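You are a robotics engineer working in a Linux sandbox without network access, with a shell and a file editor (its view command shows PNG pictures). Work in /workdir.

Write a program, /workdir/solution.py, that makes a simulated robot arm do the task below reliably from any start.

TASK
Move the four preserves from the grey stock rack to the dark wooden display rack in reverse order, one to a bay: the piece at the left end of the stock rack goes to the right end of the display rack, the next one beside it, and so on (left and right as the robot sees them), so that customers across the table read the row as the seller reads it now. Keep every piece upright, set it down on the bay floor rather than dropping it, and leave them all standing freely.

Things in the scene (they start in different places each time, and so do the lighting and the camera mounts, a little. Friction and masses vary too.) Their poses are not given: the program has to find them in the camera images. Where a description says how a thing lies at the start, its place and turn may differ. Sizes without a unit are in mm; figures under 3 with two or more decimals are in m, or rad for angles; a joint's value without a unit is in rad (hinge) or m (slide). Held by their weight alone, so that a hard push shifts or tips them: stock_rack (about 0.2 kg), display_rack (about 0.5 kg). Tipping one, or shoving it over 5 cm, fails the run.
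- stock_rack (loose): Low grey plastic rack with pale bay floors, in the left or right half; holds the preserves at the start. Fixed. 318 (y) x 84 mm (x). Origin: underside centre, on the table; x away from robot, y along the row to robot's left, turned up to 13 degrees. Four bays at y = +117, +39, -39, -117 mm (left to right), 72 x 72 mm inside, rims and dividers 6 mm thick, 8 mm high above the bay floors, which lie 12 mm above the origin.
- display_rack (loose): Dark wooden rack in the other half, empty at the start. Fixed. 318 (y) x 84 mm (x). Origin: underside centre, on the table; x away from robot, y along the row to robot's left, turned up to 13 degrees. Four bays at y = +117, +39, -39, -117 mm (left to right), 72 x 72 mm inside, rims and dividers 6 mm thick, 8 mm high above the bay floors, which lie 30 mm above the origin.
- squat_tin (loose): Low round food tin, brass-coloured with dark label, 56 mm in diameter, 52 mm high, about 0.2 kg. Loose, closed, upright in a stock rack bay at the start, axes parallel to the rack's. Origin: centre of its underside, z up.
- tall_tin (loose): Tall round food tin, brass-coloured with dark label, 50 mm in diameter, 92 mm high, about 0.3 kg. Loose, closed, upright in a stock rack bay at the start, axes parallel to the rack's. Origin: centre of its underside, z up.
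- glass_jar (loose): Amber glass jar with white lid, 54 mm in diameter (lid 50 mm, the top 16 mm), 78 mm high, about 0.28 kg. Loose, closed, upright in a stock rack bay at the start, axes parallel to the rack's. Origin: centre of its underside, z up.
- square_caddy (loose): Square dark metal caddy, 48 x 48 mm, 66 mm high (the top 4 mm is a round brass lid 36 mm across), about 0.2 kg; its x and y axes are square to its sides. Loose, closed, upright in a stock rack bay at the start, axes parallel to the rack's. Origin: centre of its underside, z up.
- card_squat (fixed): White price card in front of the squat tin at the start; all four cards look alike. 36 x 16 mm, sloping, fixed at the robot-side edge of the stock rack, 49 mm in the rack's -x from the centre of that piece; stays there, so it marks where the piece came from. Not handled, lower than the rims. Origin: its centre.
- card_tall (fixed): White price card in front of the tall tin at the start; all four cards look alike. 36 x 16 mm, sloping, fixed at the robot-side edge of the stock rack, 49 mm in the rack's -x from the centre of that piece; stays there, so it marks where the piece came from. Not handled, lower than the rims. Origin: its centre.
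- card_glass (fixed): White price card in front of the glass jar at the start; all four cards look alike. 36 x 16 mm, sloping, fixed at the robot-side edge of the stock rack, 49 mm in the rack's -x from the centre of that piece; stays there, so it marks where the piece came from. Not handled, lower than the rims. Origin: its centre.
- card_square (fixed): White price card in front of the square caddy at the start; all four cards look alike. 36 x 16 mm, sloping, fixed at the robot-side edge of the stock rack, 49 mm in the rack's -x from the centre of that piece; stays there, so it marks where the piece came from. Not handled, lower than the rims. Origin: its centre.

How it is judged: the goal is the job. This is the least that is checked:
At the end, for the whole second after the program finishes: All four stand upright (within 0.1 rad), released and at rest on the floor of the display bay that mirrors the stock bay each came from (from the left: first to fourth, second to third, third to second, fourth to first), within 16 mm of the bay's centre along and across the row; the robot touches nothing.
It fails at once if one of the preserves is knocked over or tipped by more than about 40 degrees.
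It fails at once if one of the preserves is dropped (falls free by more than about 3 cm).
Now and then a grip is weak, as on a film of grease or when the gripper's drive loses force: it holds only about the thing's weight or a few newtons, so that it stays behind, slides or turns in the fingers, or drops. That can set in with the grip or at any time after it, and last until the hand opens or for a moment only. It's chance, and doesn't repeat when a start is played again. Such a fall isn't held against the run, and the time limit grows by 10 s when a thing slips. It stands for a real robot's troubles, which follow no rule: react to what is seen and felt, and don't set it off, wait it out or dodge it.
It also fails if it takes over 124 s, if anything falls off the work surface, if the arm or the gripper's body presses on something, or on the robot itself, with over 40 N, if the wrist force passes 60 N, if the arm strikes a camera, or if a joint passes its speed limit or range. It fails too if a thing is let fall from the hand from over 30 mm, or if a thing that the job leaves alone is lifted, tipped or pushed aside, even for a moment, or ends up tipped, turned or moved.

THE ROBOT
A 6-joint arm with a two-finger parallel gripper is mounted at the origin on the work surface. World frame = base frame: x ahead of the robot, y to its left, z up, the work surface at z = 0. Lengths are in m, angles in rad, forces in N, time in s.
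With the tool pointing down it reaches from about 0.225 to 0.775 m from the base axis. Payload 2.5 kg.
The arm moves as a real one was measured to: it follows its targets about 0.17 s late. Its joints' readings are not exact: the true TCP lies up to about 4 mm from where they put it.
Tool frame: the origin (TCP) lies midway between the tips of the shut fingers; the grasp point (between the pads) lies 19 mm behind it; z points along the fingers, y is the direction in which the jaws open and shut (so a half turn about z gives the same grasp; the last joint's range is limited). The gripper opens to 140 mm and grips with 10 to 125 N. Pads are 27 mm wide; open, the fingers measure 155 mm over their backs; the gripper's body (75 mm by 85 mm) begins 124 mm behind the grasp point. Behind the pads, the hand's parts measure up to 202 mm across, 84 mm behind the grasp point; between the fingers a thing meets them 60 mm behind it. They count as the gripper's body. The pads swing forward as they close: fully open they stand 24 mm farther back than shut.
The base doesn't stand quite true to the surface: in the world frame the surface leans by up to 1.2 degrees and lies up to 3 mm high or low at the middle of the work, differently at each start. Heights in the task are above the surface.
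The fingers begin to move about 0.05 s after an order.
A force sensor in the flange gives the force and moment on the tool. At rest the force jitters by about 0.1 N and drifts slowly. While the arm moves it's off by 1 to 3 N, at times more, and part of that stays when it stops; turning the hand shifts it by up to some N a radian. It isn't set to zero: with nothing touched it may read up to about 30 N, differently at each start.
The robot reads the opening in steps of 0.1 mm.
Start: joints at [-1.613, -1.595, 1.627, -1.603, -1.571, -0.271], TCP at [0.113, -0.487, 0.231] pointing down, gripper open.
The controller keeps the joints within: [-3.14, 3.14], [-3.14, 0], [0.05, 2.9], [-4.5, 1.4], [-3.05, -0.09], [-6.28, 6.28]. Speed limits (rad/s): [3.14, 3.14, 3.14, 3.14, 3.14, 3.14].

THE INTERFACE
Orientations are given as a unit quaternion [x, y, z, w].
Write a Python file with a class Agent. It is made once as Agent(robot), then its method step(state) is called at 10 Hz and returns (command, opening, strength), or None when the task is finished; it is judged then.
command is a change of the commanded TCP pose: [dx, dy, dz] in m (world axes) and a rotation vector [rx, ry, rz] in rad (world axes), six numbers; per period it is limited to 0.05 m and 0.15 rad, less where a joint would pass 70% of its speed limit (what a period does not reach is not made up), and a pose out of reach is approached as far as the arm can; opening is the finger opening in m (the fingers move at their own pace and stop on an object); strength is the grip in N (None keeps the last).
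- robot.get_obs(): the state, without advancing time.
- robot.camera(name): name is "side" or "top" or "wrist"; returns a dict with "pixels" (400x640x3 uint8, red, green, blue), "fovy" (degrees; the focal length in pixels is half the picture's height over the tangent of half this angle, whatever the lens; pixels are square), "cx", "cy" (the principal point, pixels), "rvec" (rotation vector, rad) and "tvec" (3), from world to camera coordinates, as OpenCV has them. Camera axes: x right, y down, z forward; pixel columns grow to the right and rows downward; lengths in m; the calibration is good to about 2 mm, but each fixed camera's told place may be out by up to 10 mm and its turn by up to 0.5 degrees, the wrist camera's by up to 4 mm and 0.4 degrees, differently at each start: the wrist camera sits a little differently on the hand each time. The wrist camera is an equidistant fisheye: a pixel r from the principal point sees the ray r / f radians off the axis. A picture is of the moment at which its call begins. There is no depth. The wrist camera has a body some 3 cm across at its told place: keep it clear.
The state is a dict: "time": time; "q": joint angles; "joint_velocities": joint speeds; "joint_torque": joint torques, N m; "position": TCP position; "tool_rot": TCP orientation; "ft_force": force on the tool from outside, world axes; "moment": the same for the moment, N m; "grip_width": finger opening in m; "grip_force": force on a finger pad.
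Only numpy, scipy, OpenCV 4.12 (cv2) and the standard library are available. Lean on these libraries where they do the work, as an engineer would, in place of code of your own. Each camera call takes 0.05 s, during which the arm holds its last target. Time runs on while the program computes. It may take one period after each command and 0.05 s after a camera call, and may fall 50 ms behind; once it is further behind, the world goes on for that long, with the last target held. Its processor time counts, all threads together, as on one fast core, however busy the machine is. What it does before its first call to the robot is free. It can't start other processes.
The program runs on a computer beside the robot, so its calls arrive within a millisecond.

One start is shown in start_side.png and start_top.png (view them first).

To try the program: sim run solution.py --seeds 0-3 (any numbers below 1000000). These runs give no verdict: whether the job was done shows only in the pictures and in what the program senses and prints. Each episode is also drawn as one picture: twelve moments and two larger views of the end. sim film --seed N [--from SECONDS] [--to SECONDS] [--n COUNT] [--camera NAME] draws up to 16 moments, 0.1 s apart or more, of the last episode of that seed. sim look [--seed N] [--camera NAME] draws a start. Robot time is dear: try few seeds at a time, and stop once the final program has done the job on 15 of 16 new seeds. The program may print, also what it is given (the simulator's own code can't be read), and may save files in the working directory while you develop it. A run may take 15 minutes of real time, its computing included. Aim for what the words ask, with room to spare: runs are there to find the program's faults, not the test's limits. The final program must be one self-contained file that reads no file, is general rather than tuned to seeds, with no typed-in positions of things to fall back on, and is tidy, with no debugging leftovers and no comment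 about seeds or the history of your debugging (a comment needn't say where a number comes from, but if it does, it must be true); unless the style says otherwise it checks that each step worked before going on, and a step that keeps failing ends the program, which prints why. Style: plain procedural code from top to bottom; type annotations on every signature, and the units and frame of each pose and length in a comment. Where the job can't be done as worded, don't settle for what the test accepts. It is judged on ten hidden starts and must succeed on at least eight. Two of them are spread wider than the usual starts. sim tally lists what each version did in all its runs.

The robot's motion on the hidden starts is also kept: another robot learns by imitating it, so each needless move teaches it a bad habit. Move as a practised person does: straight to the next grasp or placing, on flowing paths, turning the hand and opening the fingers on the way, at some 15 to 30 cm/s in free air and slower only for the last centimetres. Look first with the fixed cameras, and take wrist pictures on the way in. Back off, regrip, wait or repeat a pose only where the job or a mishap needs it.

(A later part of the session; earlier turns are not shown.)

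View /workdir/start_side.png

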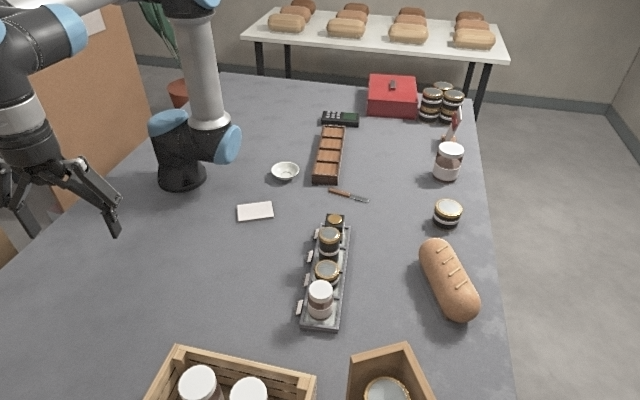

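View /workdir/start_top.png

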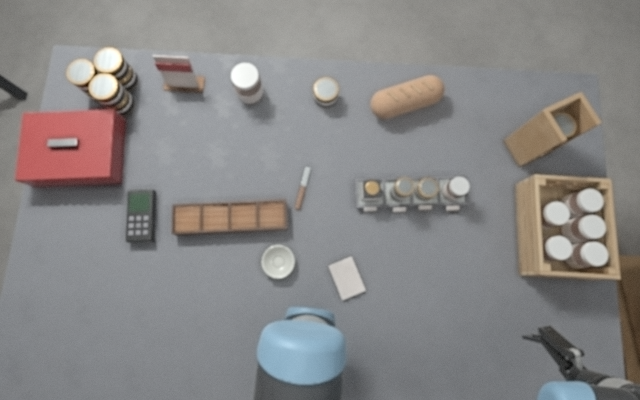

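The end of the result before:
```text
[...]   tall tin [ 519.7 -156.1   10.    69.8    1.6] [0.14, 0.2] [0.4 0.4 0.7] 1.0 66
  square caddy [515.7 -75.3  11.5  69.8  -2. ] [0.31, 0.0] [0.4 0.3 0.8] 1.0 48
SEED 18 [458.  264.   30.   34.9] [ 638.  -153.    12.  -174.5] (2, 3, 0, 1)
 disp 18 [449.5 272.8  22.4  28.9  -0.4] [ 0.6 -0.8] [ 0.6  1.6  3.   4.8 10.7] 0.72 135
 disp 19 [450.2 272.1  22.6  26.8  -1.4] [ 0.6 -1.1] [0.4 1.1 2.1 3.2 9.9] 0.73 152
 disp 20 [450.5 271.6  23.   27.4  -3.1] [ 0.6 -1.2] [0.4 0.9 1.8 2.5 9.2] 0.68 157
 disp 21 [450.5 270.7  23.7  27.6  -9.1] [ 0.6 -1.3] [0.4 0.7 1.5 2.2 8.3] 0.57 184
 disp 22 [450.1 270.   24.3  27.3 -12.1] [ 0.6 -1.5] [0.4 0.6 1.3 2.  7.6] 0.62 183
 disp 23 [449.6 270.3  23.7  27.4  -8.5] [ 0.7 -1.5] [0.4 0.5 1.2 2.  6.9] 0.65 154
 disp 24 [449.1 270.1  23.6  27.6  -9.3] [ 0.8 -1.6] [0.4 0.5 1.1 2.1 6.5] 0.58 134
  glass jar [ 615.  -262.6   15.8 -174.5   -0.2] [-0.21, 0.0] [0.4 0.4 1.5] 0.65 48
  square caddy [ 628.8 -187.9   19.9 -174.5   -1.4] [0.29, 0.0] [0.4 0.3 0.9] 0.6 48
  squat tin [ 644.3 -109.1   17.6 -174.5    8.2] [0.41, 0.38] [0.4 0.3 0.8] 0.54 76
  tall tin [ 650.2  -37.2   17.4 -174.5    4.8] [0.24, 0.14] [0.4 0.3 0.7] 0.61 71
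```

```bash
cd /workdir; cat >> dev/t2.py <<'E'
ims=[]
for sd,i in ((6,12),(14,21),(22,21),(18,21)):
    d=pickle.load(open(f'data/w{sd}.pkl','rb')); o,c=d['log'][i]; v=make_view(c,o,True)
    sc,dp=find_display(make_view(d['top'],o,False))
    r=fit_outline(v,display_outline,np.r_[dp,0,0,0],np.diag([.015,.015,.008,.03,.012,.7,.7])**2,[],(18,8,4,3))
    im=cv2.resize(c['pixels'][60:330,265:385,::-1],None,fx=5,fy=5,interpolation=cv2.INTER_CUBIC)
    px,ac,off,fo,er,loc,ch=per.DBG
    for q,f,e in zip(px+ac*(off+r[0][5+(ch==RED)])[:,None],fo,er):
        if f: cv2.circle(im,np.round((q-[265,60])*5+2).astype(int),3,(0,255,0) if abs(e)<1.2 else (0,0,255),-1)
    for q in px: cv2.circle(im,np.round((q-[265,60])*5+2).astype(int),2,(255,255,255),-1)
    ims.append(im)
cv2.imwrite('pics/o.png',np.hstack(ims))
E
python3 dev/t2.py >/dev/null
```

View /workdir/pics/o.png

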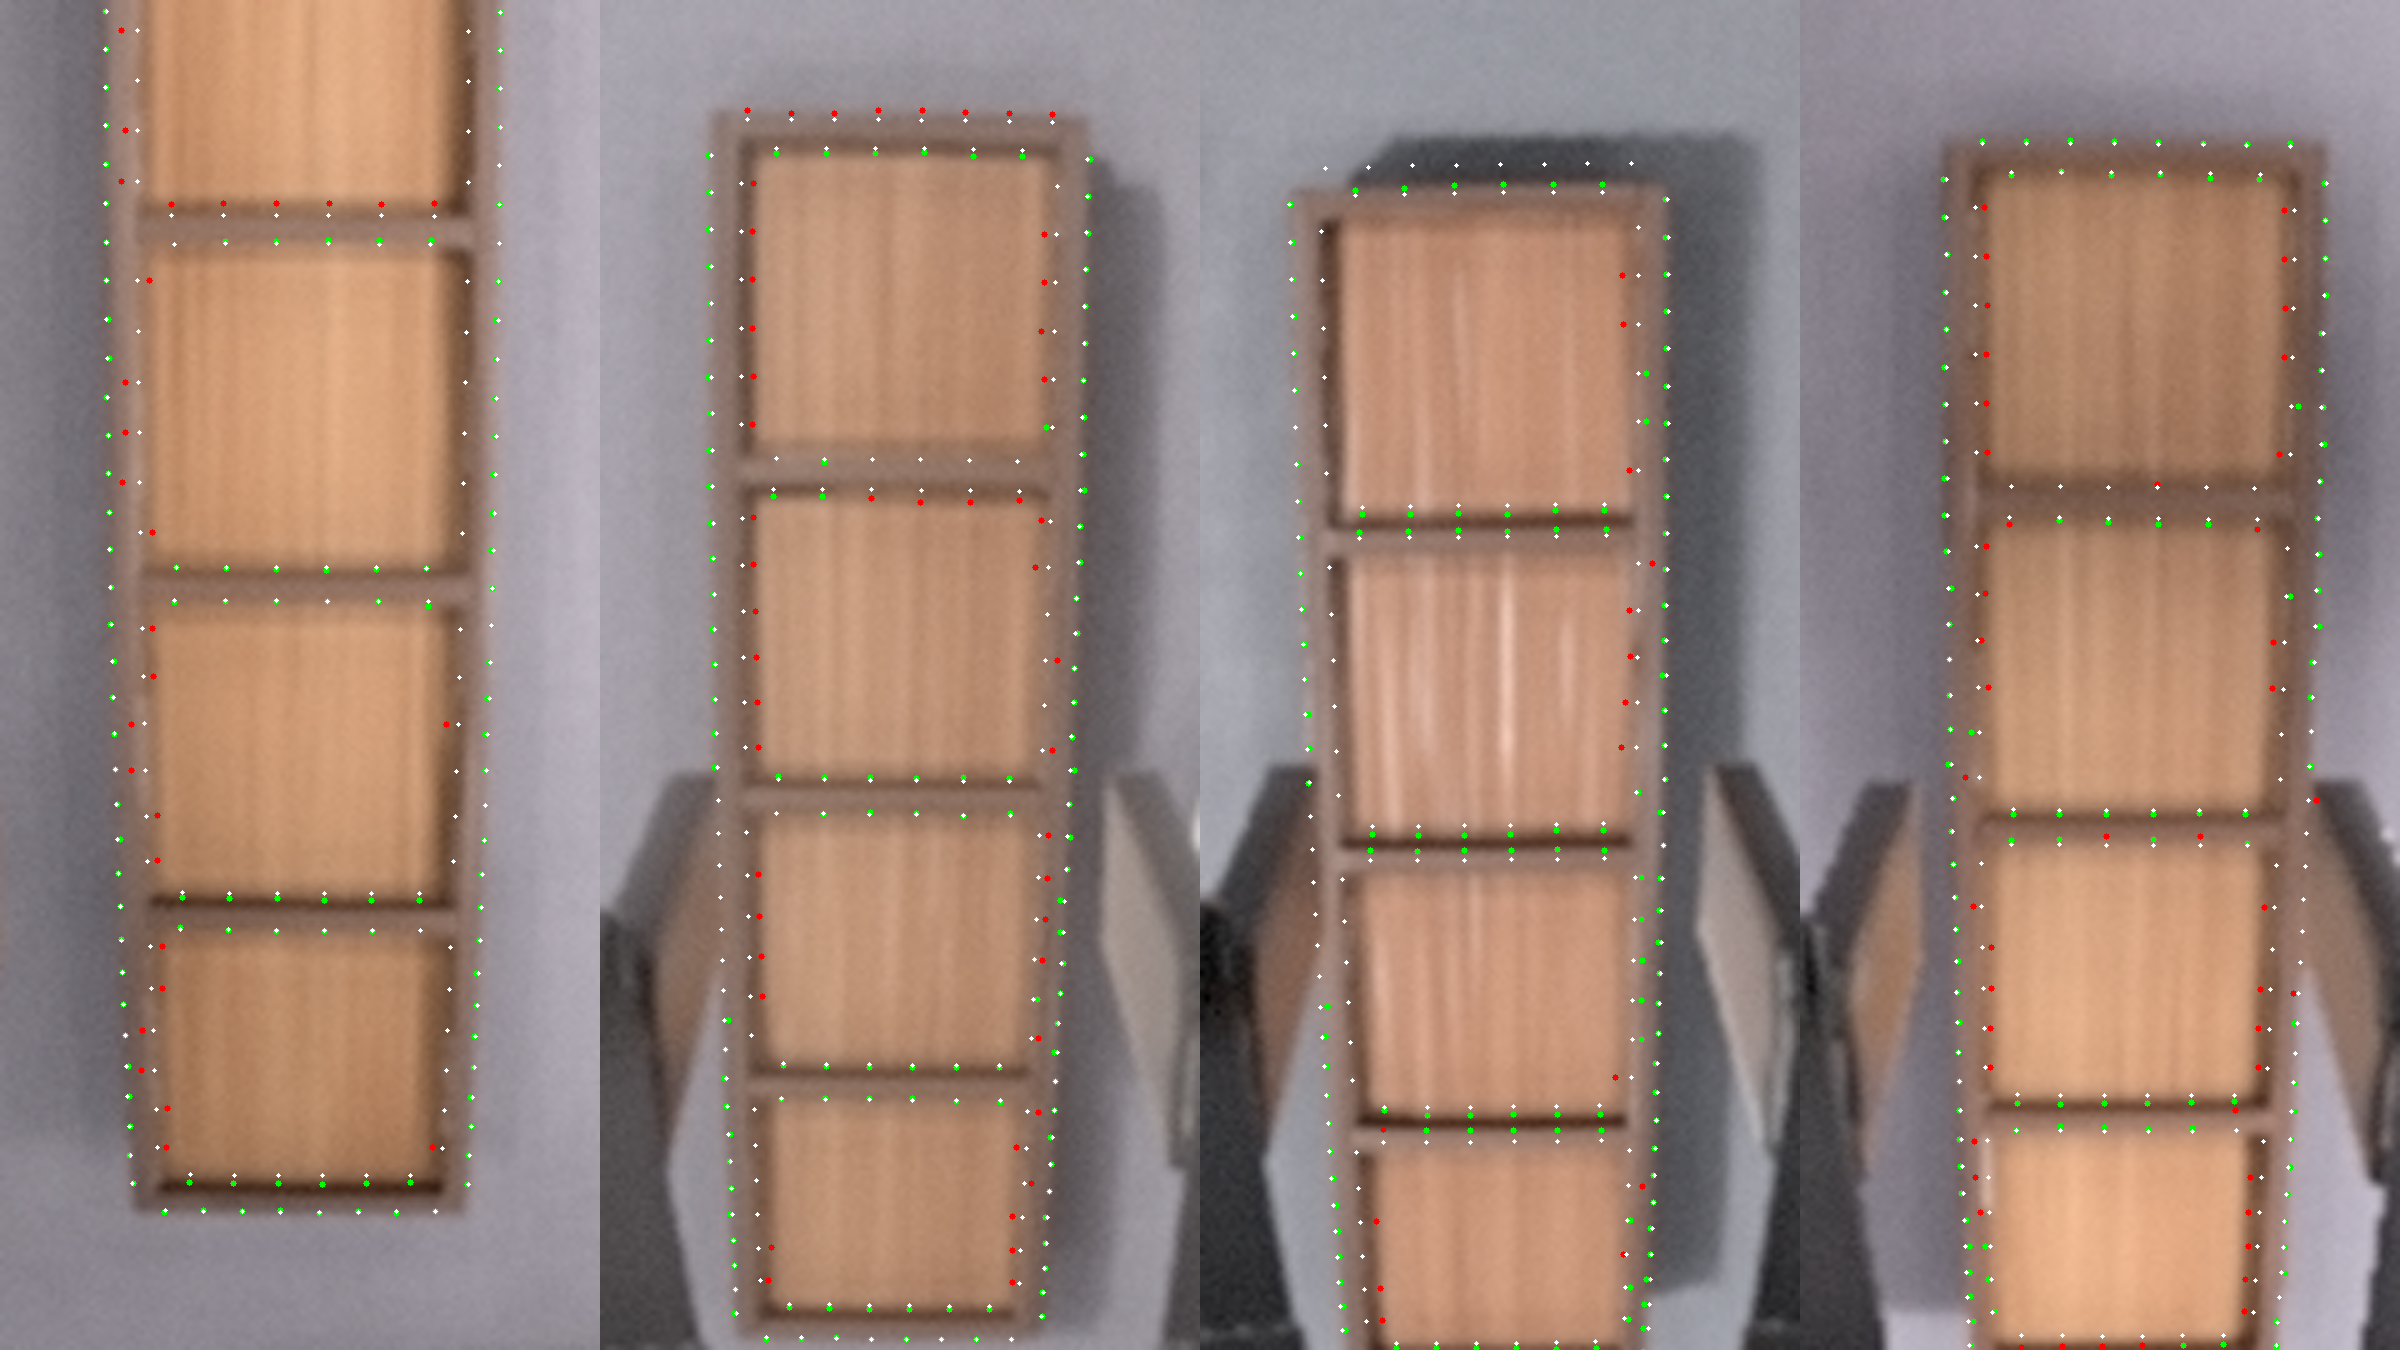

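```bash
cd /workdir; cat > solution.py <<'E'
"""Move four preserves from the stock rack to the display rack, in reverse order.

The fixed cameras find both racks and the order of the pieces. The wrist camera refines the lids
and the display rack on the way in, and watches the piece in the hand. Each piece is gripped from
above with the jaws across the row, carried over, and lowered until the bay floor is felt.

Units are m, rad, N and s. Frames:
  world  the robot's base frame, z up.
  rack   x across the row (away from the robot), y along it (to the left), z up.
  hand   origin at the TCP, axes like those of the rack it faces: the jaws move along x, z is up.
A "pose" is [x, y, z, yaw] of the hand frame (or of a rack) in the world.
"""
from __future__ import annotations

import itertools
from collections.abc import Callable, Generator
from dataclasses import dataclass, field, replace
from typing import Any

import cv2
import numpy as np
from scipy.ndimage import uniform_filter1d
from scipy.spatial.transform import Rotation

Array = np.ndarray
Command = tuple[Array, float, float]
Steps = Generator[Command, None, Any]


# ---------------------------------------------------------------- the things

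@dataclass(frozen=True)
class Kind:
    name: str
    height: float  # m
    width: float  # m, between the pads
    lid_radius: float  # m
    lid_band: float  # m, height of the lid's side
    lid_style: str  # "ring" (brass rim), "white" or "disc" (all brass)
    grasp_height: float  # m, TCP above the underside


KINDS = (
    Kind("squat tin", 0.052, 0.056, 0.028, 0.003, "ring", 0.016),
    Kind("tall tin", 0.092, 0.050, 0.025, 0.003, "ring", 0.038),
    Kind("glass jar", 0.078, 0.054, 0.025, 0.016, "white", 0.024),
    Kind("square caddy", 0.066, 0.048, 0.018, 0.004, "disc", 0.018),
)
ORDERS = list(itertools.permutations(range(len(KINDS))))
RING_WIDTH = 0.0054  # m, of a tin's brass rim
BAY_Y = (-0.117, -0.039, 0.039, 0.117)  # m, rack frame, right to left
BAY_HALF = (0.036, 0.036)  # m, rack x and y
RACK_HALF = (0.042, 0.159)  # m, rack x and y
RIM = 0.008  # m above a bay floor
STOCK_FLOOR = 0.012  # m above the table
DISPLAY_FLOOR = 0.030  # m above the table

# ---------------------------------------------------------------- the motion

PERIOD = 0.1  # s
TOOL_DOWN = np.array([[0.0, -1, 0], [-1, 0, 0], [0, 0, -1]])  # tool axes in the hand frame
TRAVEL_SPEED = 0.28  # m/s
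VERTICAL_SPEED = 0.18  # m/s
TOUCH_SPEED = 0.02  # m/s
BLEND_TIME = 0.5  # s over which speed and direction change
CLEARANCE = 0.028  # m, above whatever is passed over
OPENING = 0.088  # m
GRIP = 30.0  # N
TOUCH_FORCE = 4.0  # N

BRASS, WHITE, WOOD, RED = range(4)  # picture channels
CELL = 0.002  # m, grid on which lids are searched


class Failure(Exception):
    """A step that cannot be made to work."""


@dataclass
class View:
    channels: Array  # rows x columns x (BRASS, WHITE, WOOD, RED)
    rot: Array  # world to camera axes
    eye: Array  # m, world
    focal: float  # pixels
    centre: Array  # pixels
    on_wrist: bool
    tool_pos: Array  # m, world
    tool_rot: Array  # tool to world axes
    opening: float  # m


@dataclass
class Track:
    """Estimate of a lid's or a rack floor's centre.

    state: x, y, z (m, world), yaw and tilt about its own x (rad), and for each of three groups of
    edges how far (pixels) they appear shifted by blur.
    """
    state: Array
    cov: Array
    sightings: int = 0


@dataclass
class Piece:
    kind: Kind
    bay: int  # of the display rack
    lid: Track


@dataclass
class Cell:
    """The robot and all that is known about its surroundings."""
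    robot: Any
    target: Array  # commanded pose, world
    display: Track
    pieces: list[Piece]
    last_look: float = -1.0  # s


@dataclass
class Route:
    times: Array  # s, robot clock
    poses: Array  # world
    shift: Array = field(default_factory=lambda: np.zeros(4))  # correction since planning, world


# ---------------------------------------------------------------- geometry and pictures

def turn(yaw: float) -> Array:
    return Rotation.from_rotvec([0, 0, yaw]).as_matrix()


def axes_of(state: Array) -> Array:
    return Rotation.from_euler("ZX", state[3:5]).as_matrix()


def to_world(state: Array, points: Array) -> Array:
    """Points (m) from a track's own frame to the world."""
    return state[:3] + points @ axes_of(state).T


def new_track(pose: Array, spread: float, yaw_spread: float) -> Track:
    """A track at a pose (world) known to within spread (m) and yaw_spread (rad)."""
    sigma = np.array([spread, spread, 0.008, yaw_spread, 0.012, 0.5, 0.5, 0.5])
    return Track(np.r_[pose, np.zeros(4)], np.diag(sigma ** 2))


def hand_pose(state: dict[str, Any]) -> Array:
    """The measured pose of the hand, world."""
    axes = Rotation.from_quat(state["tool_rot"]).as_matrix() @ TOOL_DOWN.T
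    return np.r_[state["position"], np.arctan2(axes[1, 0], axes[0, 0])]


def take_view(robot: Any, name: str) -> View:
    state, shot = robot.get_obs(), robot.camera(name)
    red, green, blue = cv2.split(cv2.GaussianBlur(shot["pixels"].astype(np.float32), (0, 0), 0.7))
    channels = cv2.merge([red - blue, blue, 400 * (red - blue) / (red + green + blue + 30), red])
    rot = Rotation.from_rotvec(shot["rvec"]).as_matrix()
    focal = len(red) / 2 / np.tan(np.radians(shot["fovy"]) / 2)
    return View(channels, rot, -rot.T @ shot["tvec"], focal, np.array([shot["cx"], shot["cy"]]),
                name == "wrist", np.array(state["position"]),
                Rotation.from_quat(state["tool_rot"]).as_matrix(), state["grip_width"])


def project(view: View, points: Array) -> Array:
    """Pixels of points (m, world)."""
    cam = (points - view.eye) @ view.rot.T
    if view.on_wrist:
        radius = np.hypot(cam[..., 0], cam[..., 1]) + 1e-9
        scale = np.arctan2(radius, cam[..., 2]) / radius
    else:
        scale = 1 / cam[..., 2]
    return view.centre + view.focal * cam[..., :2] * scale[..., None]


def sample(view: View, pixels: Array) -> Array:
    return cv2.remap(view.channels, pixels.astype(np.float32), None, cv2.INTER_LINEAR,
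                     borderMode=cv2.BORDER_REPLICATE)


def in_sight(view: View, points: Array) -> Array:
    """Which points (m, world) are in the picture and not behind the hand."""
    pixels = project(view, points)
    seen = np.all((pixels > 6) & (pixels < np.array(view.channels.shape[1::-1]) - 6), axis=-1)
    if view.on_wrist:
        eye, rays = (view.eye - view.tool_pos) @ view.tool_rot, (points - view.eye) @ view.tool_rot
        half = view.opening / 2
        for face in (0.018, -0.014):  # m, tool x of the fingers' near and far faces
            reach = (face - eye[0]) / np.minimum(rays[..., 0], -1e-6)
            y, z = np.abs(eye[1] + reach * rays[..., 1]), eye[2] + reach * rays[..., 2]  # m, tool frame
            gap = np.interp(z, [-0.146, -0.145, -0.08], [-1, 0.012, half])
            seen &= ~((reach < 1) & (z < 0.002) & (y > gap - 0.001) & (y < half + 0.015 - 0.6 * z))
    return seen


def behind(view: View, points: Array, piece: Piece) -> Array:
    """Which points (m, world) the piece hides."""
    top, rays = piece.lid.state[:3], points - view.eye
    heights = top[2] - np.linspace(0, piece.kind.height, 7)[:, None]
    reach = (heights - view.eye[2]) / rays[:, 2]
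    miss = np.linalg.norm(view.eye[:2] + reach[..., None] * rays[:, :2] - top[:2], axis=-1)
    radius = piece.kind.width / 2 * (1.3 if piece.kind.lid_style == "disc" else 1.0) + 0.003
    return np.any((reach < 1) & (miss < radius), axis=0)


def plane_grid(low: Any, high: Any, cell: float, z: float) -> Array:
    """Points between two xy corners at height z (all m, world)."""
    x, y = np.meshgrid(np.arange(low[0], high[0], cell), np.arange(low[1], high[1], cell), indexing="ij")
    return np.stack([x, y, np.full_like(x, z)], axis=-1)


def correlate(image: Array, kernel: Array) -> Array:
    return cv2.filter2D(image.astype(np.float32), -1, kernel.astype(np.float32),
                        borderType=cv2.BORDER_CONSTANT)


# ---------------------------------------------------------------- searching

def find_display(view: View) -> tuple[float, Array]:
    """Score (0 to 1) and floor pose (world) of the best wood-coloured patch of a rack's size."""
    cell = 0.004  # m
    grid = plane_grid((0.25, -0.62), (0.82, 0.62), cell, DISPLAY_FLOOR)
    wood = sample(view, project(view, grid))[..., WOOD]
    wood = np.clip((wood - np.median(wood)) / 30, 0, 1)
    patch = plane_grid((-26 * cell, -48 * cell), (26.5 * cell, 48.5 * cell), cell, 0)
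    best = (-1.0, np.zeros(4))
    for yaw in np.radians(np.arange(-24, 25, 2)):
        outside = np.max(np.abs(patch @ turn(yaw))[..., :2] - RACK_HALF, axis=-1)
        body = np.clip(0.5 - outside / cell, 0, 1)
        border = np.clip(0.5 - (outside - 0.016) / cell, 0, 1) - body
        score = correlate(wood, body / body.sum() - border / border.sum())
        if score.max() > best[0]:
            best = (float(score.max()), np.r_[grid.reshape(-1, 3)[score.argmax()], yaw])
    return best


def round_edge(image: Array, seen: Array, radius: float, noise: float) -> Array:
    """For each grid point, how much of the circle of this radius (m) has the image falling outward."""
    x, y, _ = np.moveaxis(plane_grid((-17 * CELL,) * 2, (17.5 * CELL,) * 2, CELL, 0), -1, 0)
    distance = np.hypot(x, y) + 1e-9
    band = np.exp(-0.5 * ((distance - radius) / 0.0013) ** 2)
    band /= band.sum() * distance
    slope_x, slope_y = np.gradient(image)
    weight = seen / np.sqrt(slope_x ** 2 + slope_y ** 2 + noise ** 2)
    return -correlate(weight * slope_x, band * x) - correlate(weight * slope_y, band * y)


def lid_scores(view: View, kind: Kind, grid: Array) -> Array:
    """How much (up to 1) each point of a CELL grid (m, world) looks like the centre of the lid."""
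    flat, radius = sample(view, project(view, grid)), kind.lid_radius
    seen = in_sight(view, grid) if view.on_wrist else np.ones(grid.shape[:2])
    if kind.lid_style == "ring":
        return (0.6 * round_edge(flat[..., BRASS], seen, radius + 0.001, 3)
                - 0.4 * round_edge(flat[..., BRASS], seen, radius - RING_WIDTH, 3))
    if kind.lid_style == "disc":
        return round_edge(flat[..., BRASS], seen, radius, 6)
    size = 2 * round(radius / CELL) - 1
    disc = cv2.getStructuringElement(cv2.MORPH_ELLIPSE, (size, size))
    brassy = correlate(np.clip(flat[..., BRASS] / 40 - 0.3, 0, 1), 2 * disc / disc.sum())
    return round_edge(flat[..., WHITE], seen, radius, 5) - brassy


def find_row(view: View, low: Array, high: Array, yaws: Array) -> tuple[Array, Array]:
    """For each of ORDERS, the best score and floor pose (world) of a full stock rack.

    low and high (m, world xy) bound the rack's centre.
    """
    margin = np.array([0.07, 0.135])  # m
    grid = plane_grid(low - margin, high + margin, CELL, STOCK_FLOOR)
    maps = [lid_scores(view, kind, grid + [0, 0, kind.height]) for kind in KINDS]
    maps = [cv2.blur(cv2.dilate(m, np.ones((5, 5))), (3, 3)) for m in maps]  # pieces stand off centre
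    pad = np.round(margin / CELL).astype(int)
    rows, columns = np.array(maps[0].shape) - 2 * pad
    scores, poses = np.full(len(ORDERS), -np.inf), np.zeros((len(ORDERS), 4))
    for yaw in yaws:
        starts = pad + np.round(np.outer(BAY_Y, turn(yaw)[:2, 1]) / CELL).astype(int)
        cuts = [[m[i:i + rows:2, j:j + columns:2].copy() for m in maps] for i, j in starts]
        for n, order in enumerate(ORDERS):
            total = sum(cuts[bay][k] for bay, k in enumerate(order))
            if total.max() > scores[n]:
                i, j = pad + 2 * np.array(np.unravel_index(total.argmax(), total.shape))
                scores[n], poses[n] = total.max(), np.r_[grid[i, j], yaw]
    return scores, poses


def find_lid(view: View, kind: Kind, guess: Array, reach: float) -> tuple[float, Array]:
    """Score and centre of the best lid within reach (m) of the guess (m, world), at its height."""
    pad = 18  # cells
    grid = plane_grid(guess[:2] - reach - pad * CELL, guess[:2] + reach + pad * CELL, CELL, guess[2])
    scores = lid_scores(view, kind, grid)[pad:-pad, pad:-pad]
    return float(scores.max()), grid[pad:-pad, pad:-pad].reshape(-1, 3)[scores.argmax()]


def survey(robot: Any) -> Cell:
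    """Find the racks and the order of the pieces with the fixed cameras."""
    top, side = take_view(robot, "top"), take_view(robot, "side")
    score, display = find_display(top)
    if score < 0.35:
        raise Failure("the display rack is not to be seen")
    other_half = sorted((0.0, -0.45 * np.sign(display[1])))  # m, world y
    scores, poses = find_row(top, np.array([0.33, other_half[0]]), np.array([0.74, other_half[1]]),
                             np.radians(np.arange(-22, 23, 2)))
    if scores.max() < 1.6:
        raise Failure("the row of preserves is not to be seen")
    stock = poses[scores.argmax()]
    scores += find_row(side, stock[:2] - 0.04, stock[:2] + 0.04, stock[3] + np.radians([-2, 0, 2]))[0]
    stock, pieces = poses[scores.argmax()], []
    for bay, k in enumerate(ORDERS[scores.argmax()]):
        lid = stock + np.r_[turn(stock[3]) @ [0, BAY_Y[bay], KINDS[k].height], 0]
        pieces.append(Piece(KINDS[k], len(BAY_Y) - 1 - bay, new_track(lid, 0.01, 1e-4)))
    return Cell(robot, hand_pose(robot.get_obs()), new_track(display, 0.012, 0.025), pieces)


# ---------------------------------------------------------------- fitting outlines

def lid_outline(kind: Kind, eye: Array) -> Array:
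    """A lid's edges as seen from the eye (m, lid frame).

    One row per point: place (m, lid frame), the direction in which the picture darkens, the channel
    for finding it, the channel for measuring it, and its group.
    """
    angle = np.linspace(0, 2 * np.pi, 48, endpoint=False)
    outward = np.c_[np.cos(angle), np.sin(angle), np.zeros(48)]
    rim = kind.lid_radius * outward
    rim[outward @ eye > kind.lid_radius, 2] = -kind.lid_band
    channel = WHITE if kind.lid_style == "white" else BRASS
    edges = np.c_[rim, outward, np.tile([channel, channel, 0], (48, 1))]
    if kind.lid_style == "ring":
        inner = (kind.lid_radius - RING_WIDTH) * outward
        edges = np.r_[edges, np.c_[inner, -outward, np.tile([BRASS, BRASS, 1], (48, 1))]]
    return edges


def display_outline(eye: Array) -> Array:
    """The display rack's edges that shadows leave in place, laid out as in lid_outline.

    These are its silhouette and the upper edges of those inner walls that face the eye (m, rack
    frame, from the floor's centre).
    """
    edges = []
    boxes = [(0.0, RACK_HALF)] + [(y, BAY_HALF) for y in BAY_Y]
    for (y, half), axis, sign in itertools.product(boxes, (0, 1), (-1, 1)):
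        outward = sign * np.eye(3)[axis]
        middle = np.array([0, y, RIM]) + half[axis] * outward
        slant = (eye - middle) @ outward / eye[2]
        if half == RACK_HALF and slant > 0:
            middle[2], rest = -DISPLAY_FLOOR, [*outward, WOOD, WOOD, 1]
        elif half == RACK_HALF:
            rest = [*outward, WOOD, BRASS, 0]
        elif slant < -0.15:
            rest = [*-outward, -1, RED, 2]
        else:
            continue
        span = half[1 - axis] - 0.008
        count = 16 if half == RACK_HALF and axis == 1 else int(span / 0.004)
        edges += [[*(middle + s * np.eye(3)[1 - axis]), *rest] for s in np.linspace(-span, span, count)]
    return np.array(edges)


def edge_offsets(view: View, pixels: Array, across: Array, channel: Array, reach: Array) -> Array:
    """How far (pixels) along `across` the picture falls most steeply; NaN if not within reach."""
    steps = np.arange(-np.ceil(reach.max()) - 1, reach.max() + 1.6, 0.5)
    rows = np.arange(len(pixels))
    profile = sample(view, pixels[:, None] + steps[:, None] * across[:, None])[rows, :, channel]
    fall, steps = profile[:, :-2] - profile[:, 2:], steps[2:-2]
    crest = fall[:, 1:-1] * (fall[:, 1:-1] >= np.maximum(fall[:, :-2], fall[:, 2:]))
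    distance = np.abs(steps) / reach[:, None]
    rating = crest * np.exp(-0.5 * distance ** 2) * (distance <= 1)
    peak = rating.argmax(axis=1)
    before, at, after = (fall[rows, peak + i] for i in range(3))
    offset = steps[peak] + 0.25 * (after - before) / np.maximum(2 * at - before - after, 1e-6)
    return np.where(rating[rows, peak] > 3.5, offset, np.nan)


def fit_outline(view: View, track: Track, edges: Array, blockers: list[Piece]) -> Track | None:
    """The track updated with the edges in this picture; None if too few of them are found."""
    points = to_world(track.state, edges[:, :3])
    seen = in_sight(view, points)
    for piece in blockers:
        seen &= ~behind(view, points, piece)
    if seen.sum() < 0.3 * len(edges):
        return None
    local, darker = edges[seen, :3], edges[seen, 3:6]
    coarse, fine, group = edges[seen, 6:].astype(int).T
    state, cov, prior = track.state.copy(), track.cov, np.linalg.inv(track.cov)
    for channel in (coarse, coarse, fine, fine):
        pixels = project(view, to_world(state, local))
        along = project(view, to_world(state, local + 1e-3 * np.cross([0, 0, 1], darker))) - pixels
        across = along[:, ::-1] * [-1, 1] / np.linalg.norm(along, axis=1, keepdims=True)
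        moved = np.array([project(view, to_world(state + 1e-4 * e, local)) for e in np.eye(8)[:5]])
        jacobian = np.c_[np.sum((moved - pixels) * across, axis=2).T / 1e-4, np.eye(3)[group]]
        doubt = np.sqrt(np.sum(jacobian @ cov * jacobian, axis=1))  # pixels
        reach = np.clip(2.5 + 2 * doubt, 3, 25)
        offset = edge_offsets(view, pixels, across, channel, reach) - state[5 + group]
        found = np.isfinite(offset) & (channel >= 0) & ((coarse >= 0) | (doubt < 1.5))
        offset, error = np.nan_to_num(offset), np.nan_to_num(offset)
        for share in (1.0, 0.5, 0.25, 0.15):  # reweighted least squares, ever stricter with outliers
            weight = found / (1 + (error / np.maximum(share * reach, 1.5)) ** 2) ** 2 / 2.0 ** 2
            cov = np.linalg.inv(prior + jacobian.T @ (weight[:, None] * jacobian))
            change = cov @ (jacobian.T @ (weight * offset) + prior @ (track.state - state))
            error = offset - jacobian @ change
        state += change
    if np.mean(found & (np.abs(error) < 1.2)) < 0.55:
        return None
    drift = np.array([3e-4, 3e-4, 2e-4, 1e-3, 1e-3, 0.05, 0.05, 0.05])  # from one picture to the next
    return Track(state, cov + np.diag(drift ** 2), track.sightings + 1)


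def fit_lid(view: View, kind: Kind, track: Track, blockers: list[Piece]) -> Track | None:
    edges = lid_outline(kind, (view.eye - track.state[:3]) @ axes_of(track.state))
    return fit_outline(view, track, edges, blockers)


def steeply_below(view: View, point: Array, slope: float) -> bool:
    """Whether a point (m, world) lies in the cone of this slope under the camera."""
    ray = point - view.eye
    return bool(np.hypot(ray[0], ray[1]) < -slope * ray[2])


def update_lid(cell: Cell, view: View, piece: Piece) -> None:
    track = piece.lid
    if not steeply_below(view, track.state[:3], 0.7):
        return
    if track.sightings == 0:
        score, centre = find_lid(view, piece.kind, track.state[:3], 0.028)
        if score < 0.65:
            return
        track = replace(track, state=np.r_[centre, track.state[3:]])
    others = [other for other in cell.pieces if other is not piece]
    piece.lid = fit_lid(view, piece.kind, track, others) or piece.lid


def update_display(cell: Cell, view: View) -> None:
    state = cell.display.state
    if steeply_below(view, state[:3], 1.0):
        edges = display_outline((view.eye - state[:3]) @ axes_of(state))
        cell.display = fit_outline(view, cell.display, edges, cell.pieces) or cell.display


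def glance(cell: Cell) -> View | None:
    """A wrist picture, unless there was one just now."""
    now = cell.robot.get_obs()["time"]
    if now - cell.last_look < 2.2 * PERIOD:
        return None
    cell.last_look = now
    return take_view(cell.robot, "wrist")


# ---------------------------------------------------------------- moving

def command(cell: Cell, pose: Array, opening: float, strength: float = GRIP) -> Command:
    """The command that takes the hand toward a pose (world), with an opening (m) and strength (N)."""
    change = pose - cell.target
    change /= max(1.0, np.linalg.norm(change[:3]) / 0.048, abs(change[3]) / 0.14)
    cell.target = cell.target + change
    return np.r_[change[:3], 0, 0, change[3]], opening, strength


def overpass(cell: Cell, goal: Array, carried: Piece | None, hang: float) -> list[Array]:
    """Poses (world) of the lowest straight arch from the hand to above the goal pose (world).

    hang (m) is how far the lowest part of the hand or its load is below the TCP.
    """
    share = np.linspace(0, 1, 81)
    line = cell.target + share[:, None] * (goal - cell.target)
    need = np.full(len(share), cell.display.state[2] + RIM)
    for piece in cell.pieces:
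        if piece is not carried:
            near = np.linalg.norm(line[:, :2] - piece.lid.state[:2], axis=1) < 0.072
            need[near] = np.maximum(need[near], piece.lid.state[2])
    line[:, 2] = need + CLEARANCE + hang
    line[0, 2] = max(line[0, 2], cell.target[2])
    corners = [0]
    while corners[-1] < len(share) - 1:  # upper hull of the heights
        i = corners[-1]
        slope = (line[i + 1:, 2] - line[i, 2]) / (share[i + 1:] - share[i])
        corners.append(i + 1 + int(np.flatnonzero(slope > slope.max() - 1e-9)[-1]))
    return list(line[corners])


def plan(cell: Cell, poses: list[Array], last_speed: float | None = None) -> Route:
    """A smooth timed route through the poses (world); last_speed (m/s) slows the last leg."""
    poses = np.array([cell.target, *poses])
    legs = np.diff(poses, axis=0)
    spans = np.hypot(np.hypot(legs[:, 0], legs[:, 1]) / TRAVEL_SPEED, legs[:, 2] / VERTICAL_SPEED)
    spans = np.maximum(spans, np.abs(legs[:, 3]) / 0.9) + 1e-6
    if last_speed:
        spans[-1] = np.linalg.norm(legs[-1, :3]) / last_speed
    stamps = np.r_[0, np.cumsum(spans)] + BLEND_TIME / 2
    times = np.arange(0, stamps[-1] + BLEND_TIME / 2 + 0.02, 0.01)
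    path = np.stack([np.interp(times, stamps, column) for column in poses.T], axis=1)
    path = uniform_filter1d(path, round(BLEND_TIME / 0.01), axis=0, mode="nearest")
    return Route(cell.robot.get_obs()["time"] + times, path)


def next_pose(cell: Cell, route: Route, correction: Array) -> Array:
    """Where (world) the route is a period from now, eased over by a correction (world) of its end."""
    time = cell.robot.get_obs()["time"] + PERIOD
    pose = np.array([np.interp(time, route.times, column) for column in route.poses.T])
    way = np.linalg.norm(route.poses[-1, :2] - route.poses[0, :2])
    away = 1.0 if way < 0.03 else min(1.0, 2 * np.linalg.norm(pose[:2] - route.poses[0, :2]) / way)
    route.shift += 0.5 * (away * correction - route.shift)
    return pose + route.shift


def time_left(cell: Cell, route: Route) -> float:
    return route.times[-1] - cell.robot.get_obs()["time"]


# ---------------------------------------------------------------- the job

def grasp_pose(piece: Piece) -> Array:
    """Hand pose (world) for gripping the piece."""
    return piece.lid.state[:4] + [0, 0, piece.kind.grasp_height - piece.kind.height, 0]


def reach_for(cell: Cell, piece: Piece) -> Steps:
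    """Bring the open fingers round the piece, measuring things on the way."""
    goal = grasp_pose(piece)
    route = plan(cell, overpass(cell, goal, None, 0.0) + [goal])
    while time_left(cell, route) > -PERIOD:
        if time_left(cell, route) > 0.25 and (view := glance(cell)):
            update_display(cell, view)
            for other in cell.pieces[cell.pieces.index(piece):]:
                update_lid(cell, view, other)
        yield command(cell, next_pose(cell, route, grasp_pose(piece) - goal), OPENING)


def grip(cell: Cell, piece: Piece) -> Steps:
    for _ in range(15):
        yield command(cell, cell.target, 0.0)
        if cell.robot.get_obs()["grip_force"] > 0.6 * GRIP:
            break


def in_hand_frame(view: View) -> View:
    """The wrist view with the hand frame in the place of the world."""
    axes = view.tool_rot @ TOOL_DOWN.T
    return replace(view, rot=view.rot @ axes, eye=(view.eye - view.tool_pos) @ axes,
                   tool_pos=np.zeros(3), tool_rot=TOOL_DOWN)


def set_down_pose(cell: Cell, piece: Piece, held: Array) -> Array:
    """Hand pose (world) that stands the piece in its bay; held (m, hand frame) is its lid's centre."""
    floor, yaw = to_world(cell.display.state, np.array([0, BAY_Y[piece.bay], 0])), cell.display.state[3]
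    return np.r_[floor + [0, 0, piece.kind.height] - turn(yaw) @ held, yaw]


def carry(cell: Cell, piece: Piece) -> Steps:
    hand = hand_pose(cell.robot.get_obs())
    held = (piece.lid.state[:3] - hand[:3]) @ turn(hand[3])
    first = Track(np.r_[held, 0, 0, piece.lid.state[5:]], np.diag(np.array([.004, .002, .002, 1e-4, .02, .3, .3, .3]) ** 2))
    goal = set_down_pose(cell, piece, held)
    route = plan(cell, overpass(cell, goal, piece, piece.kind.height - held[2])
                 + [goal + [0, 0, 0.008, 0], goal - [0, 0, 0.012, 0]], TOUCH_SPEED)
    forces = []
    while time_left(cell, route) > 0:
        if time_left(cell, route) > 1.4 and (view := glance(cell)):
            now = fit_lid(in_hand_frame(view), piece.kind, first, [])
            print("  held", None if now is None else np.round(now.state[:5] * 1000, 1), np.round(first.state[:3] * 1000, 1))
            if now and first.sightings == 0:
                first = Track(now.state, np.diag(np.array([.002, .004, .008, 1e-4, .05, .01, .01, .01]) ** 2), 1)
            if now:
                held = now.state[:3]
            piece.lid.state[:3] = view.tool_pos + view.tool_rot @ TOOL_DOWN.T @ held
            update_display(cell, view)
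        yield command(cell, next_pose(cell, route, set_down_pose(cell, piece, held) - goal), 0.0)
        state = cell.robot.get_obs()
        forces.append(state["ft_force"][2])
        if state["grip_width"] < 0.04:
            raise Failure("lost it")
        if time_left(cell, route) < 1.4 and forces[-1] - np.median(forces[-7:-1]) > TOUCH_FORCE:
            print("touch", np.round((hand_pose(state) - set_down_pose(cell, piece, held)) * 1000, 1), np.round(forces[-8:], 1))
            break
    else:
        print("NO TOUCH")
    hand = hand_pose(cell.robot.get_obs())
    piece.lid.state[:4] = np.r_[hand[:3] + turn(hand[3]) @ held, hand[3]]
    for _ in range(3):
        yield command(cell, np.r_[cell.target[:2], hand[2], cell.target[3]], OPENING)


def do_job(robot: Any) -> Steps:
    cell = survey(robot)
    for piece in cell.pieces:
        yield from reach_for(cell, piece)
        print(robot.get_obs()["time"], piece.kind.name, np.round(piece.lid.state * 1000, 1), piece.lid.sightings)
        yield from grip(cell, piece)
        print("width", robot.get_obs()["grip_width"])
        yield from carry(cell, piece)
        print("display", np.round(cell.display.state * 1000, 1), cell.display.sightings)
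    route = plan(cell, [cell.target + [0, 0, 0.08, 0]])
    while time_left(cell, route) > -PERIOD:
        yield command(cell, next_pose(cell, route, np.zeros(4)), OPENING)


class Agent:
    def __init__(self, robot: Any) -> None:
        cv2.setNumThreads(1)
        self.steps = do_job(robot)

    def step(self, state: dict[str, Any]) -> Command | None:
        try:
            return next(self.steps, None)
        except Failure as failure:
            print(f"Stopped: {failure}")
            return None
E
cat > dev/wrap.txt <<'E'

# ---- dev recorder
import pickle as _pk, time as _tm, os as _os
np.set_printoptions(suppress=True, linewidth=200)
class _Rec:
    def __init__(s, r): s.r=r; s.shots=[]
    def get_obs(s): return s.r.get_obs()
    def camera(s, n):
        o=s.r.get_obs(); c=s.r.camera(n); s.shots.append((n,o,c)); return c
_A=Agent
class Agent:
    def __init__(s, r):
        s.rec=_Rec(r); s.a=_A(s.rec); s.log=[]
    def step(s, st):
        try: c=s.a.step(st)
        except Exception:
            import traceback; print(traceback.format_exc()); c=None
        s.log.append((st,c))
        if len(s.log)%100==0 or c is None:
            _pk.dump(s.log,open('/workdir/data/log_%s.pkl'%TAG,'wb'))
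        if c is None:
            for n in ('top','side','wrist'): s.rec.camera(n)
            _pk.dump(dict(log=s.log,shots=s.rec.shots),open('/workdir/data/run_%s.pkl'%TAG,'wb'))
        return c
E
cat > dev/run.sh <<'E'
#!/bin/bash
# usage: run.sh seeds...
cd /workdir
for s in "$@"; do (cat solution.py; echo "TAG='$s'"; cat dev/wrap.txt; [ -n "$EXTRA" ] && cat $EXTRA) > dev/r_$s.py; done
printf '%s\n' "$@" | xargs -P4 -I{} sh -c 'sim run dev/r_{}.py --seeds {} > data/out_{}.txt 2>&1'
for s in "$@"; do cat data/out_$s.txt; rm dev/r_$s.py; done
E
chmod +x dev/run.sh; sed -i 's/cell.pieces\[cell.pieces.index(piece):\]/[p for p in cell.pieces if p.bay <= piece.bay]/' solution.py; time dev/run.sh 22 6
```

```text
seed 22: ran (28.39 s, 0.19 s of it while the program computed)
  peaks (forces smoothed over 0.04 s; joint_speed as a share of its limit): {'wrist_N': 26.46, 'joint_speed': 0.22}
  printed:
    3.0333 glass jar [ 526.2 -317.7   90.    69.8    0.     0.     0.     0. ] 0
    width 0.0528
      held [-1.   3.8 52.8 -0.   0.7] [-0.2  0.2 53.5]
      held [-1.2  4.9 50.7  0.   0.7] [-1.   3.8 52.8]
      held [-1.3  5.1 50.2 -0.  -6.5] [-1.   3.8 52.8]
      held [-1.2  5.3 49.9 -0.  -4.2] [-1.   3.8 52.8]
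      held [-1.1  5.1 50.1  0.   5.8] [-1.   3.8 52.8]
      held [-1.4  4.9 50.9  0.  -0. ] [-1.   3.8 52.8]
      held [-1.3  5.1 50.3 -0.  -5.8] [-1.   3.8 52.8]
      held [-1.2  5.3 49.7 -0.   0.5] [-1.   3.8 52.8]
      held [-1.1  5.3 49.8 -0.   1.4] [-1.   3.8 52.8]
      held [-1.1  5.2 49.9  0.   2.8] [-1.   3.8 52.8]
      held [-1.1  5.2 49.9  0.   2. ] [-1.   3.8 52.8]
      held [-1.2  5.2 49.8 -0.  -0.6] [-1.   3.8 52.8]
    touch [ 0.6  0.1 -3.   0. ] [-13.6 -13.7 -13.3 -13.2 -13.3 -13.  -13.4  11.5]
    display [ 622.7  159.1   26.2  150.3   -8.4  -60.2 -338.8  228.6] 3
    10.8833 squat tin [ 523.6 -233.3   62.3   69.8    2.6   66.2  -36.6    0. ] 7
    width 0.05478
      held [-1.3 -0.1 35.5 -0.   2.2] [-0.1  0.1 35.7]
      held [-1.3 -0.  35.1 -0.   8.3] [-1.3 -0.1 35.5]
      held [-1.3  0.2 34.8 -0.  13. ] [-1.3 -0.1 35.5]
      held [-1.2  0.1 34.9 -0.   9.4] [-1.3 -0.1 35.5]
      held [-1.3  0.1 35.  -0.   2.5] [-1.3 -0.1 35.5]
      held [-1.3  0.1 34.7 -0.   9.1] [-1.3 -0.1 35.5]
      held [-1.2  0.  34.8 -0.   4.8] [-1.3 -0.1 35.5]
      held [-1.3 -0.2 35.4 -0.   1.6] [-1.3 -0.1 35.5]
      held [-1.2 -0.2 35.3 -0.   2.5] [-1.3 -0.1 35.5]
      held [-1.2 -0.1 35.3 -0.   4.7] [-1.3 -0.1 35.5]
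      held [-1.3 -0.1 35.3 -0.  19.1] [-1.3 -0.1 35.5]
    touch [ 0.2 -0.  -1.4  0. ] [-12.3 -12.6 -12.8 -13.5 -12.3 -12.3 -12.3   5.8]
    display [ 623.   158.9   26.8  149.6  -10.9 -229.8 -509.3  319.1] 13
    17.5333 tall tin [ 520.1 -156.5  102.    69.8   -0.4 -362.8 -292.7    0. ] 8
    width 0.04917
      held [-1.3  0.1 53.3 -0.  -0.2] [-0.2  0.1 53.7]
      held [-1.3  0.3 53.  -0.   5.9] [-1.3  0.1 53.3]
      held [-1.3  0.2 53.1 -0.   8.6] [-1.3  0.1 53.3]
      held [-1.3  0.3 53.  -0.  16.1] [-1.3  0.1 53.3]
      held [-1.3 -0.  53.5 -0.  -2.2] [-1.3  0.1 53.3]
      held [-1.2  0.1 53.4 -0.  -1.6] [-1.3  0.1 53.3]
      held [-1.2  0.1 53.3 -0.   4.4] [-1.3  0.1 53.3]
      held [-1.3  0.  53.5 -0.   2.7] [-1.3  0.1 53.3]
    touch [ 0.4 -0.  -1.7  0. ] [-13.5 -13.8 -14.3 -14.7 -13.5 -13.4 -13.4  12.3]
    display [ 623.1  158.7   26.7  149.5  -10.7 -273.9 -507.2  305.7] 20
    23.2333 square caddy [515.7 -75.6  77.3  69.8  -7.9 278.5   0.    0. ] 15
    width 0.0473
      held [-1.3 -0.  47.1 -0.  -6.8] [-0.2  0.1 47.7]
      held [ -1.4  -0.2  47.5   0.  -33.8] [-1.3 -0.  47.1]
      held [ -1.3  -0.   47.1  -0.  -29.7] [-1.3 -0.  47.1]
      held [ -1.3  -0.1  47.4  -0.  -33.2] [-1.3 -0.  47.1]
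      held [ -1.3  -0.1  47.2  -0.  -30.2] [-1.3 -0.  47.1]
    touch [ 0.  -0.1 -1.5  0. ] [-12.1 -11.4 -12.2 -12.5 -12.6 -11.7 -11.6  -7.1]
    display [ 623.1  159.    26.6  150.2   -9.6 -241.5 -678.5  255.4] 26
seed 22 drawn, picture: /workdir/pics/film_32_22.png
1 run
seed 6: stopped at 31.15 s: the program stopped with an error, or used up its computing time (31.15 s, 0.15 s of it while the program computed)
  peaks (forces smoothed over 0.04 s; joint_speed as a share of its limit): {'wrist_N': 27.6, 'joint_speed': 0.31}
  printed:
    Traceback (most recent call last):
      File "/workdir/dev/r_6.py", line 632, in step
        _pk.dump(dict(log=s.log,shots=s.rec.shots),open('/workdir/data/run_%s.pkl'%TAG,'wb'))
        ~~~~~~~~^^^^^^^^^^^^^^^^^^^^^^^^^^^^^^^^^^^^^^^^^^^^^^^^^^^^^^^^^^^^^^^^^^^^^^^^^^^^^
    OSError: [Errno 27] File too large
    4.2 glass jar [525.1 175.   91.3 -34.9  -0.7 -54.9   0.    0. ] 2
    width 0.0528
      held [-2.   0.2 53.5  0.  -0.1] [-0.5 -0.  53.5]
      held [-2.2  0.2 51.9 -0.   2. ] [-2.   0.2 53.5]
      held [-1.8 -2.3 59.8  0.   4.9] [-2.   0.2 53.5]
      held None [-2.   0.2 53.5]
      held [-1.8 -1.  55.5 -0.  -5.3] [-2.   0.2 53.5]
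      held [-2.2  0.4 50.7  0.  -4.6] [-2.   0.2 53.5]
      held [-2.2  0.5 50.3 -0.   5. ] [-2.   0.2 53.5]
    touch [ 0.1 -0.1 -6.4  0. ] [-1.7 -2.  -1.8 -2.4 -1.8 -1.6 -1.2 18.4]
    display [  552.2  -194.1    35.1   -74.1     0.5  -436.3 -1322.9   308.1] 9
    10.05 square caddy [530.1 255.7  86.9 -34.9  -3.3  29.7   0.    0. ] 3
    width 0.04719
      held [-2.  -0.5 47.4 -0.  -5.2] [-0.3 -0.1 47.7]
      held [ -2.   -0.7  48.    0.  -27.8] [-2.  -0.5 47.4]
      held [ -2.   -0.7  48.1   0.  -26.5] [-2.  -0.5 47.4]
      held [ -2.   -0.7  47.9   0.  -28.6] [-2.  -0.5 47.4]
      held [ -2.   -0.7  47.9   0.  -28.7] [-2.  -0.5 47.4]
      held [ -2.   -0.7  48.1   0.  -26.8] [-2.  -0.5 47.4]
      held [ -2.   -0.8  48.1   0.  -28.7] [-2.  -0.5 47.4]
      held [ -2.   -0.7  48.    0.  -23.6] [-2.  -0.5 47.4]
      held [ -2.   -0.7  47.9   0.  -26.8] [-2.  -0.5 47.4]
      held [ -2.   -0.7  48.1   0.  -27.4] [-2.  -0.5 47.4]
    touch [-0.2  0.1  2.5  0. ] [-0.5  0.5 -1.6 -1.1 -2.6 -1.6 -1.7 15.5]
    display [  553.   -194.     34.7   -72.7     1.8  -386.4 -1333.8   101.1] 18
    16.95 tall tin [ 540.5  333.2  110.9  -34.9    5.5 -169.7 -390.6    0. ] 3
    width 0.04906
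      held [-2.  -0.1 53.4 -0.   6.7] [-0.2 -0.1 53.6]
      held [-2.   0.1 52.7 -0.  23.5] [-2.  -0.1 53.4]
      held [-2.   0.2 52.5 -0.  12.5] [-2.  -0.1 53.4]
      held [-2.   0.1 52.6 -0.  19.8] [-2.  -0.1 53.4]
      held [-2.   0.3 52.2 -0.  15.8] [-2.  -0.1 53.4]
      held [-2.   0.2 52.2 -0.   7. ] [-2.  -0.1 53.4]
      held [-2.   0.2 52.3 -0.   8.5] [-2.  -0.1 53.4]
      held [-2.   0.2 52.4 -0.   6.3] [-2.  -0.1 53.4]
      held [-2.   0.  52.9 -0.   7.4] [-2.  -0.1 53.4]
      held [-2.1 -0.1 53.2 -0.   6.3] [-2.  -0.1 53.4]
      held [-2.   0.  52.9 -0.   9.5] [-2.  -0.1 53.4]
      held [-1.9 -0.  53.3 -0.  11.6] [-2.  -0.1 53.4]
    touch [ 0.2 -0.2 -0.3  0. ] [-1.6 -2.8 -1.8 -1.4 -2.7 -1.7 -1.5 24.5]
    display [  553.4  -193.6    34.3   -71.8     1.4  -330.7 -1277.6   -44.9] 30
    25.05 squat tin [ 536.9  405.3   71.3  -34.9    5.4 -105.4 -115.5    0. ] 4
    width 0.05467
      held [-1.9 -0.2 35.3 -0.   2.4] [-0.1 -0.1 35.8]
      held [-1.9  0.1 34.4 -0.  16.9] [-1.9 -0.2 35.3]
      held [-1.9  0.  34.4 -0.  15.5] [-1.9 -0.2 35.3]
      held [-2.   0.3 34.  -0.  16.6] [-1.9 -0.2 35.3]
      held [-2.   0.2 34.2 -0.  11.4] [-1.9 -0.2 35.3]
      held [-2.   0.1 34.2 -0.  12.2] [-1.9 -0.2 35.3]
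      held [-2.   0.2 34.5 -0.  16.8] [-1.9 -0.2 35.3]
      held [-2.   0.1 34.3 -0.  14.5] [-1.9 -0.2 35.3]
      held [-2.   0.  34.7 -0.   8.5] [-1.9 -0.2 35.3]
      held [-2.  -0.  34.9 -0.  12.1] [-1.9 -0.2 35.3]
      held [-1.9 -0.1 35.1 -0.   8.1] [-1.9 -0.2 35.3]
      held [-1.9 -0.  34.9 -0.   9.9] [-1.9 -0.2 35.3]
      held [-2.   0.2 34.8 -0.  15.4] [-1.9 -0.2 35.3]
      held [-1.9  0.1 35.2 -0.  19.9] [-1.9 -0.2 35.3]
      held [-1.9  0.2 35.  -0.  24.6] [-1.9 -0.2 35.3]
    touch [ 0.3 -0.2 -0.3  0.1] [ 0.4 -1.4 -2.2 -1.6 -1.1 -0.9 -0.3 20.1]
    display [  553.8  -193.4    34.    -71.9    -0.   -283.1 -1228.    -79.4] 44
seed 6 drawn, picture: /workdir/pics/film_31_6.png
1 run

real	0m57.956s
user	0m0.071s
sys	0m0.036s
```

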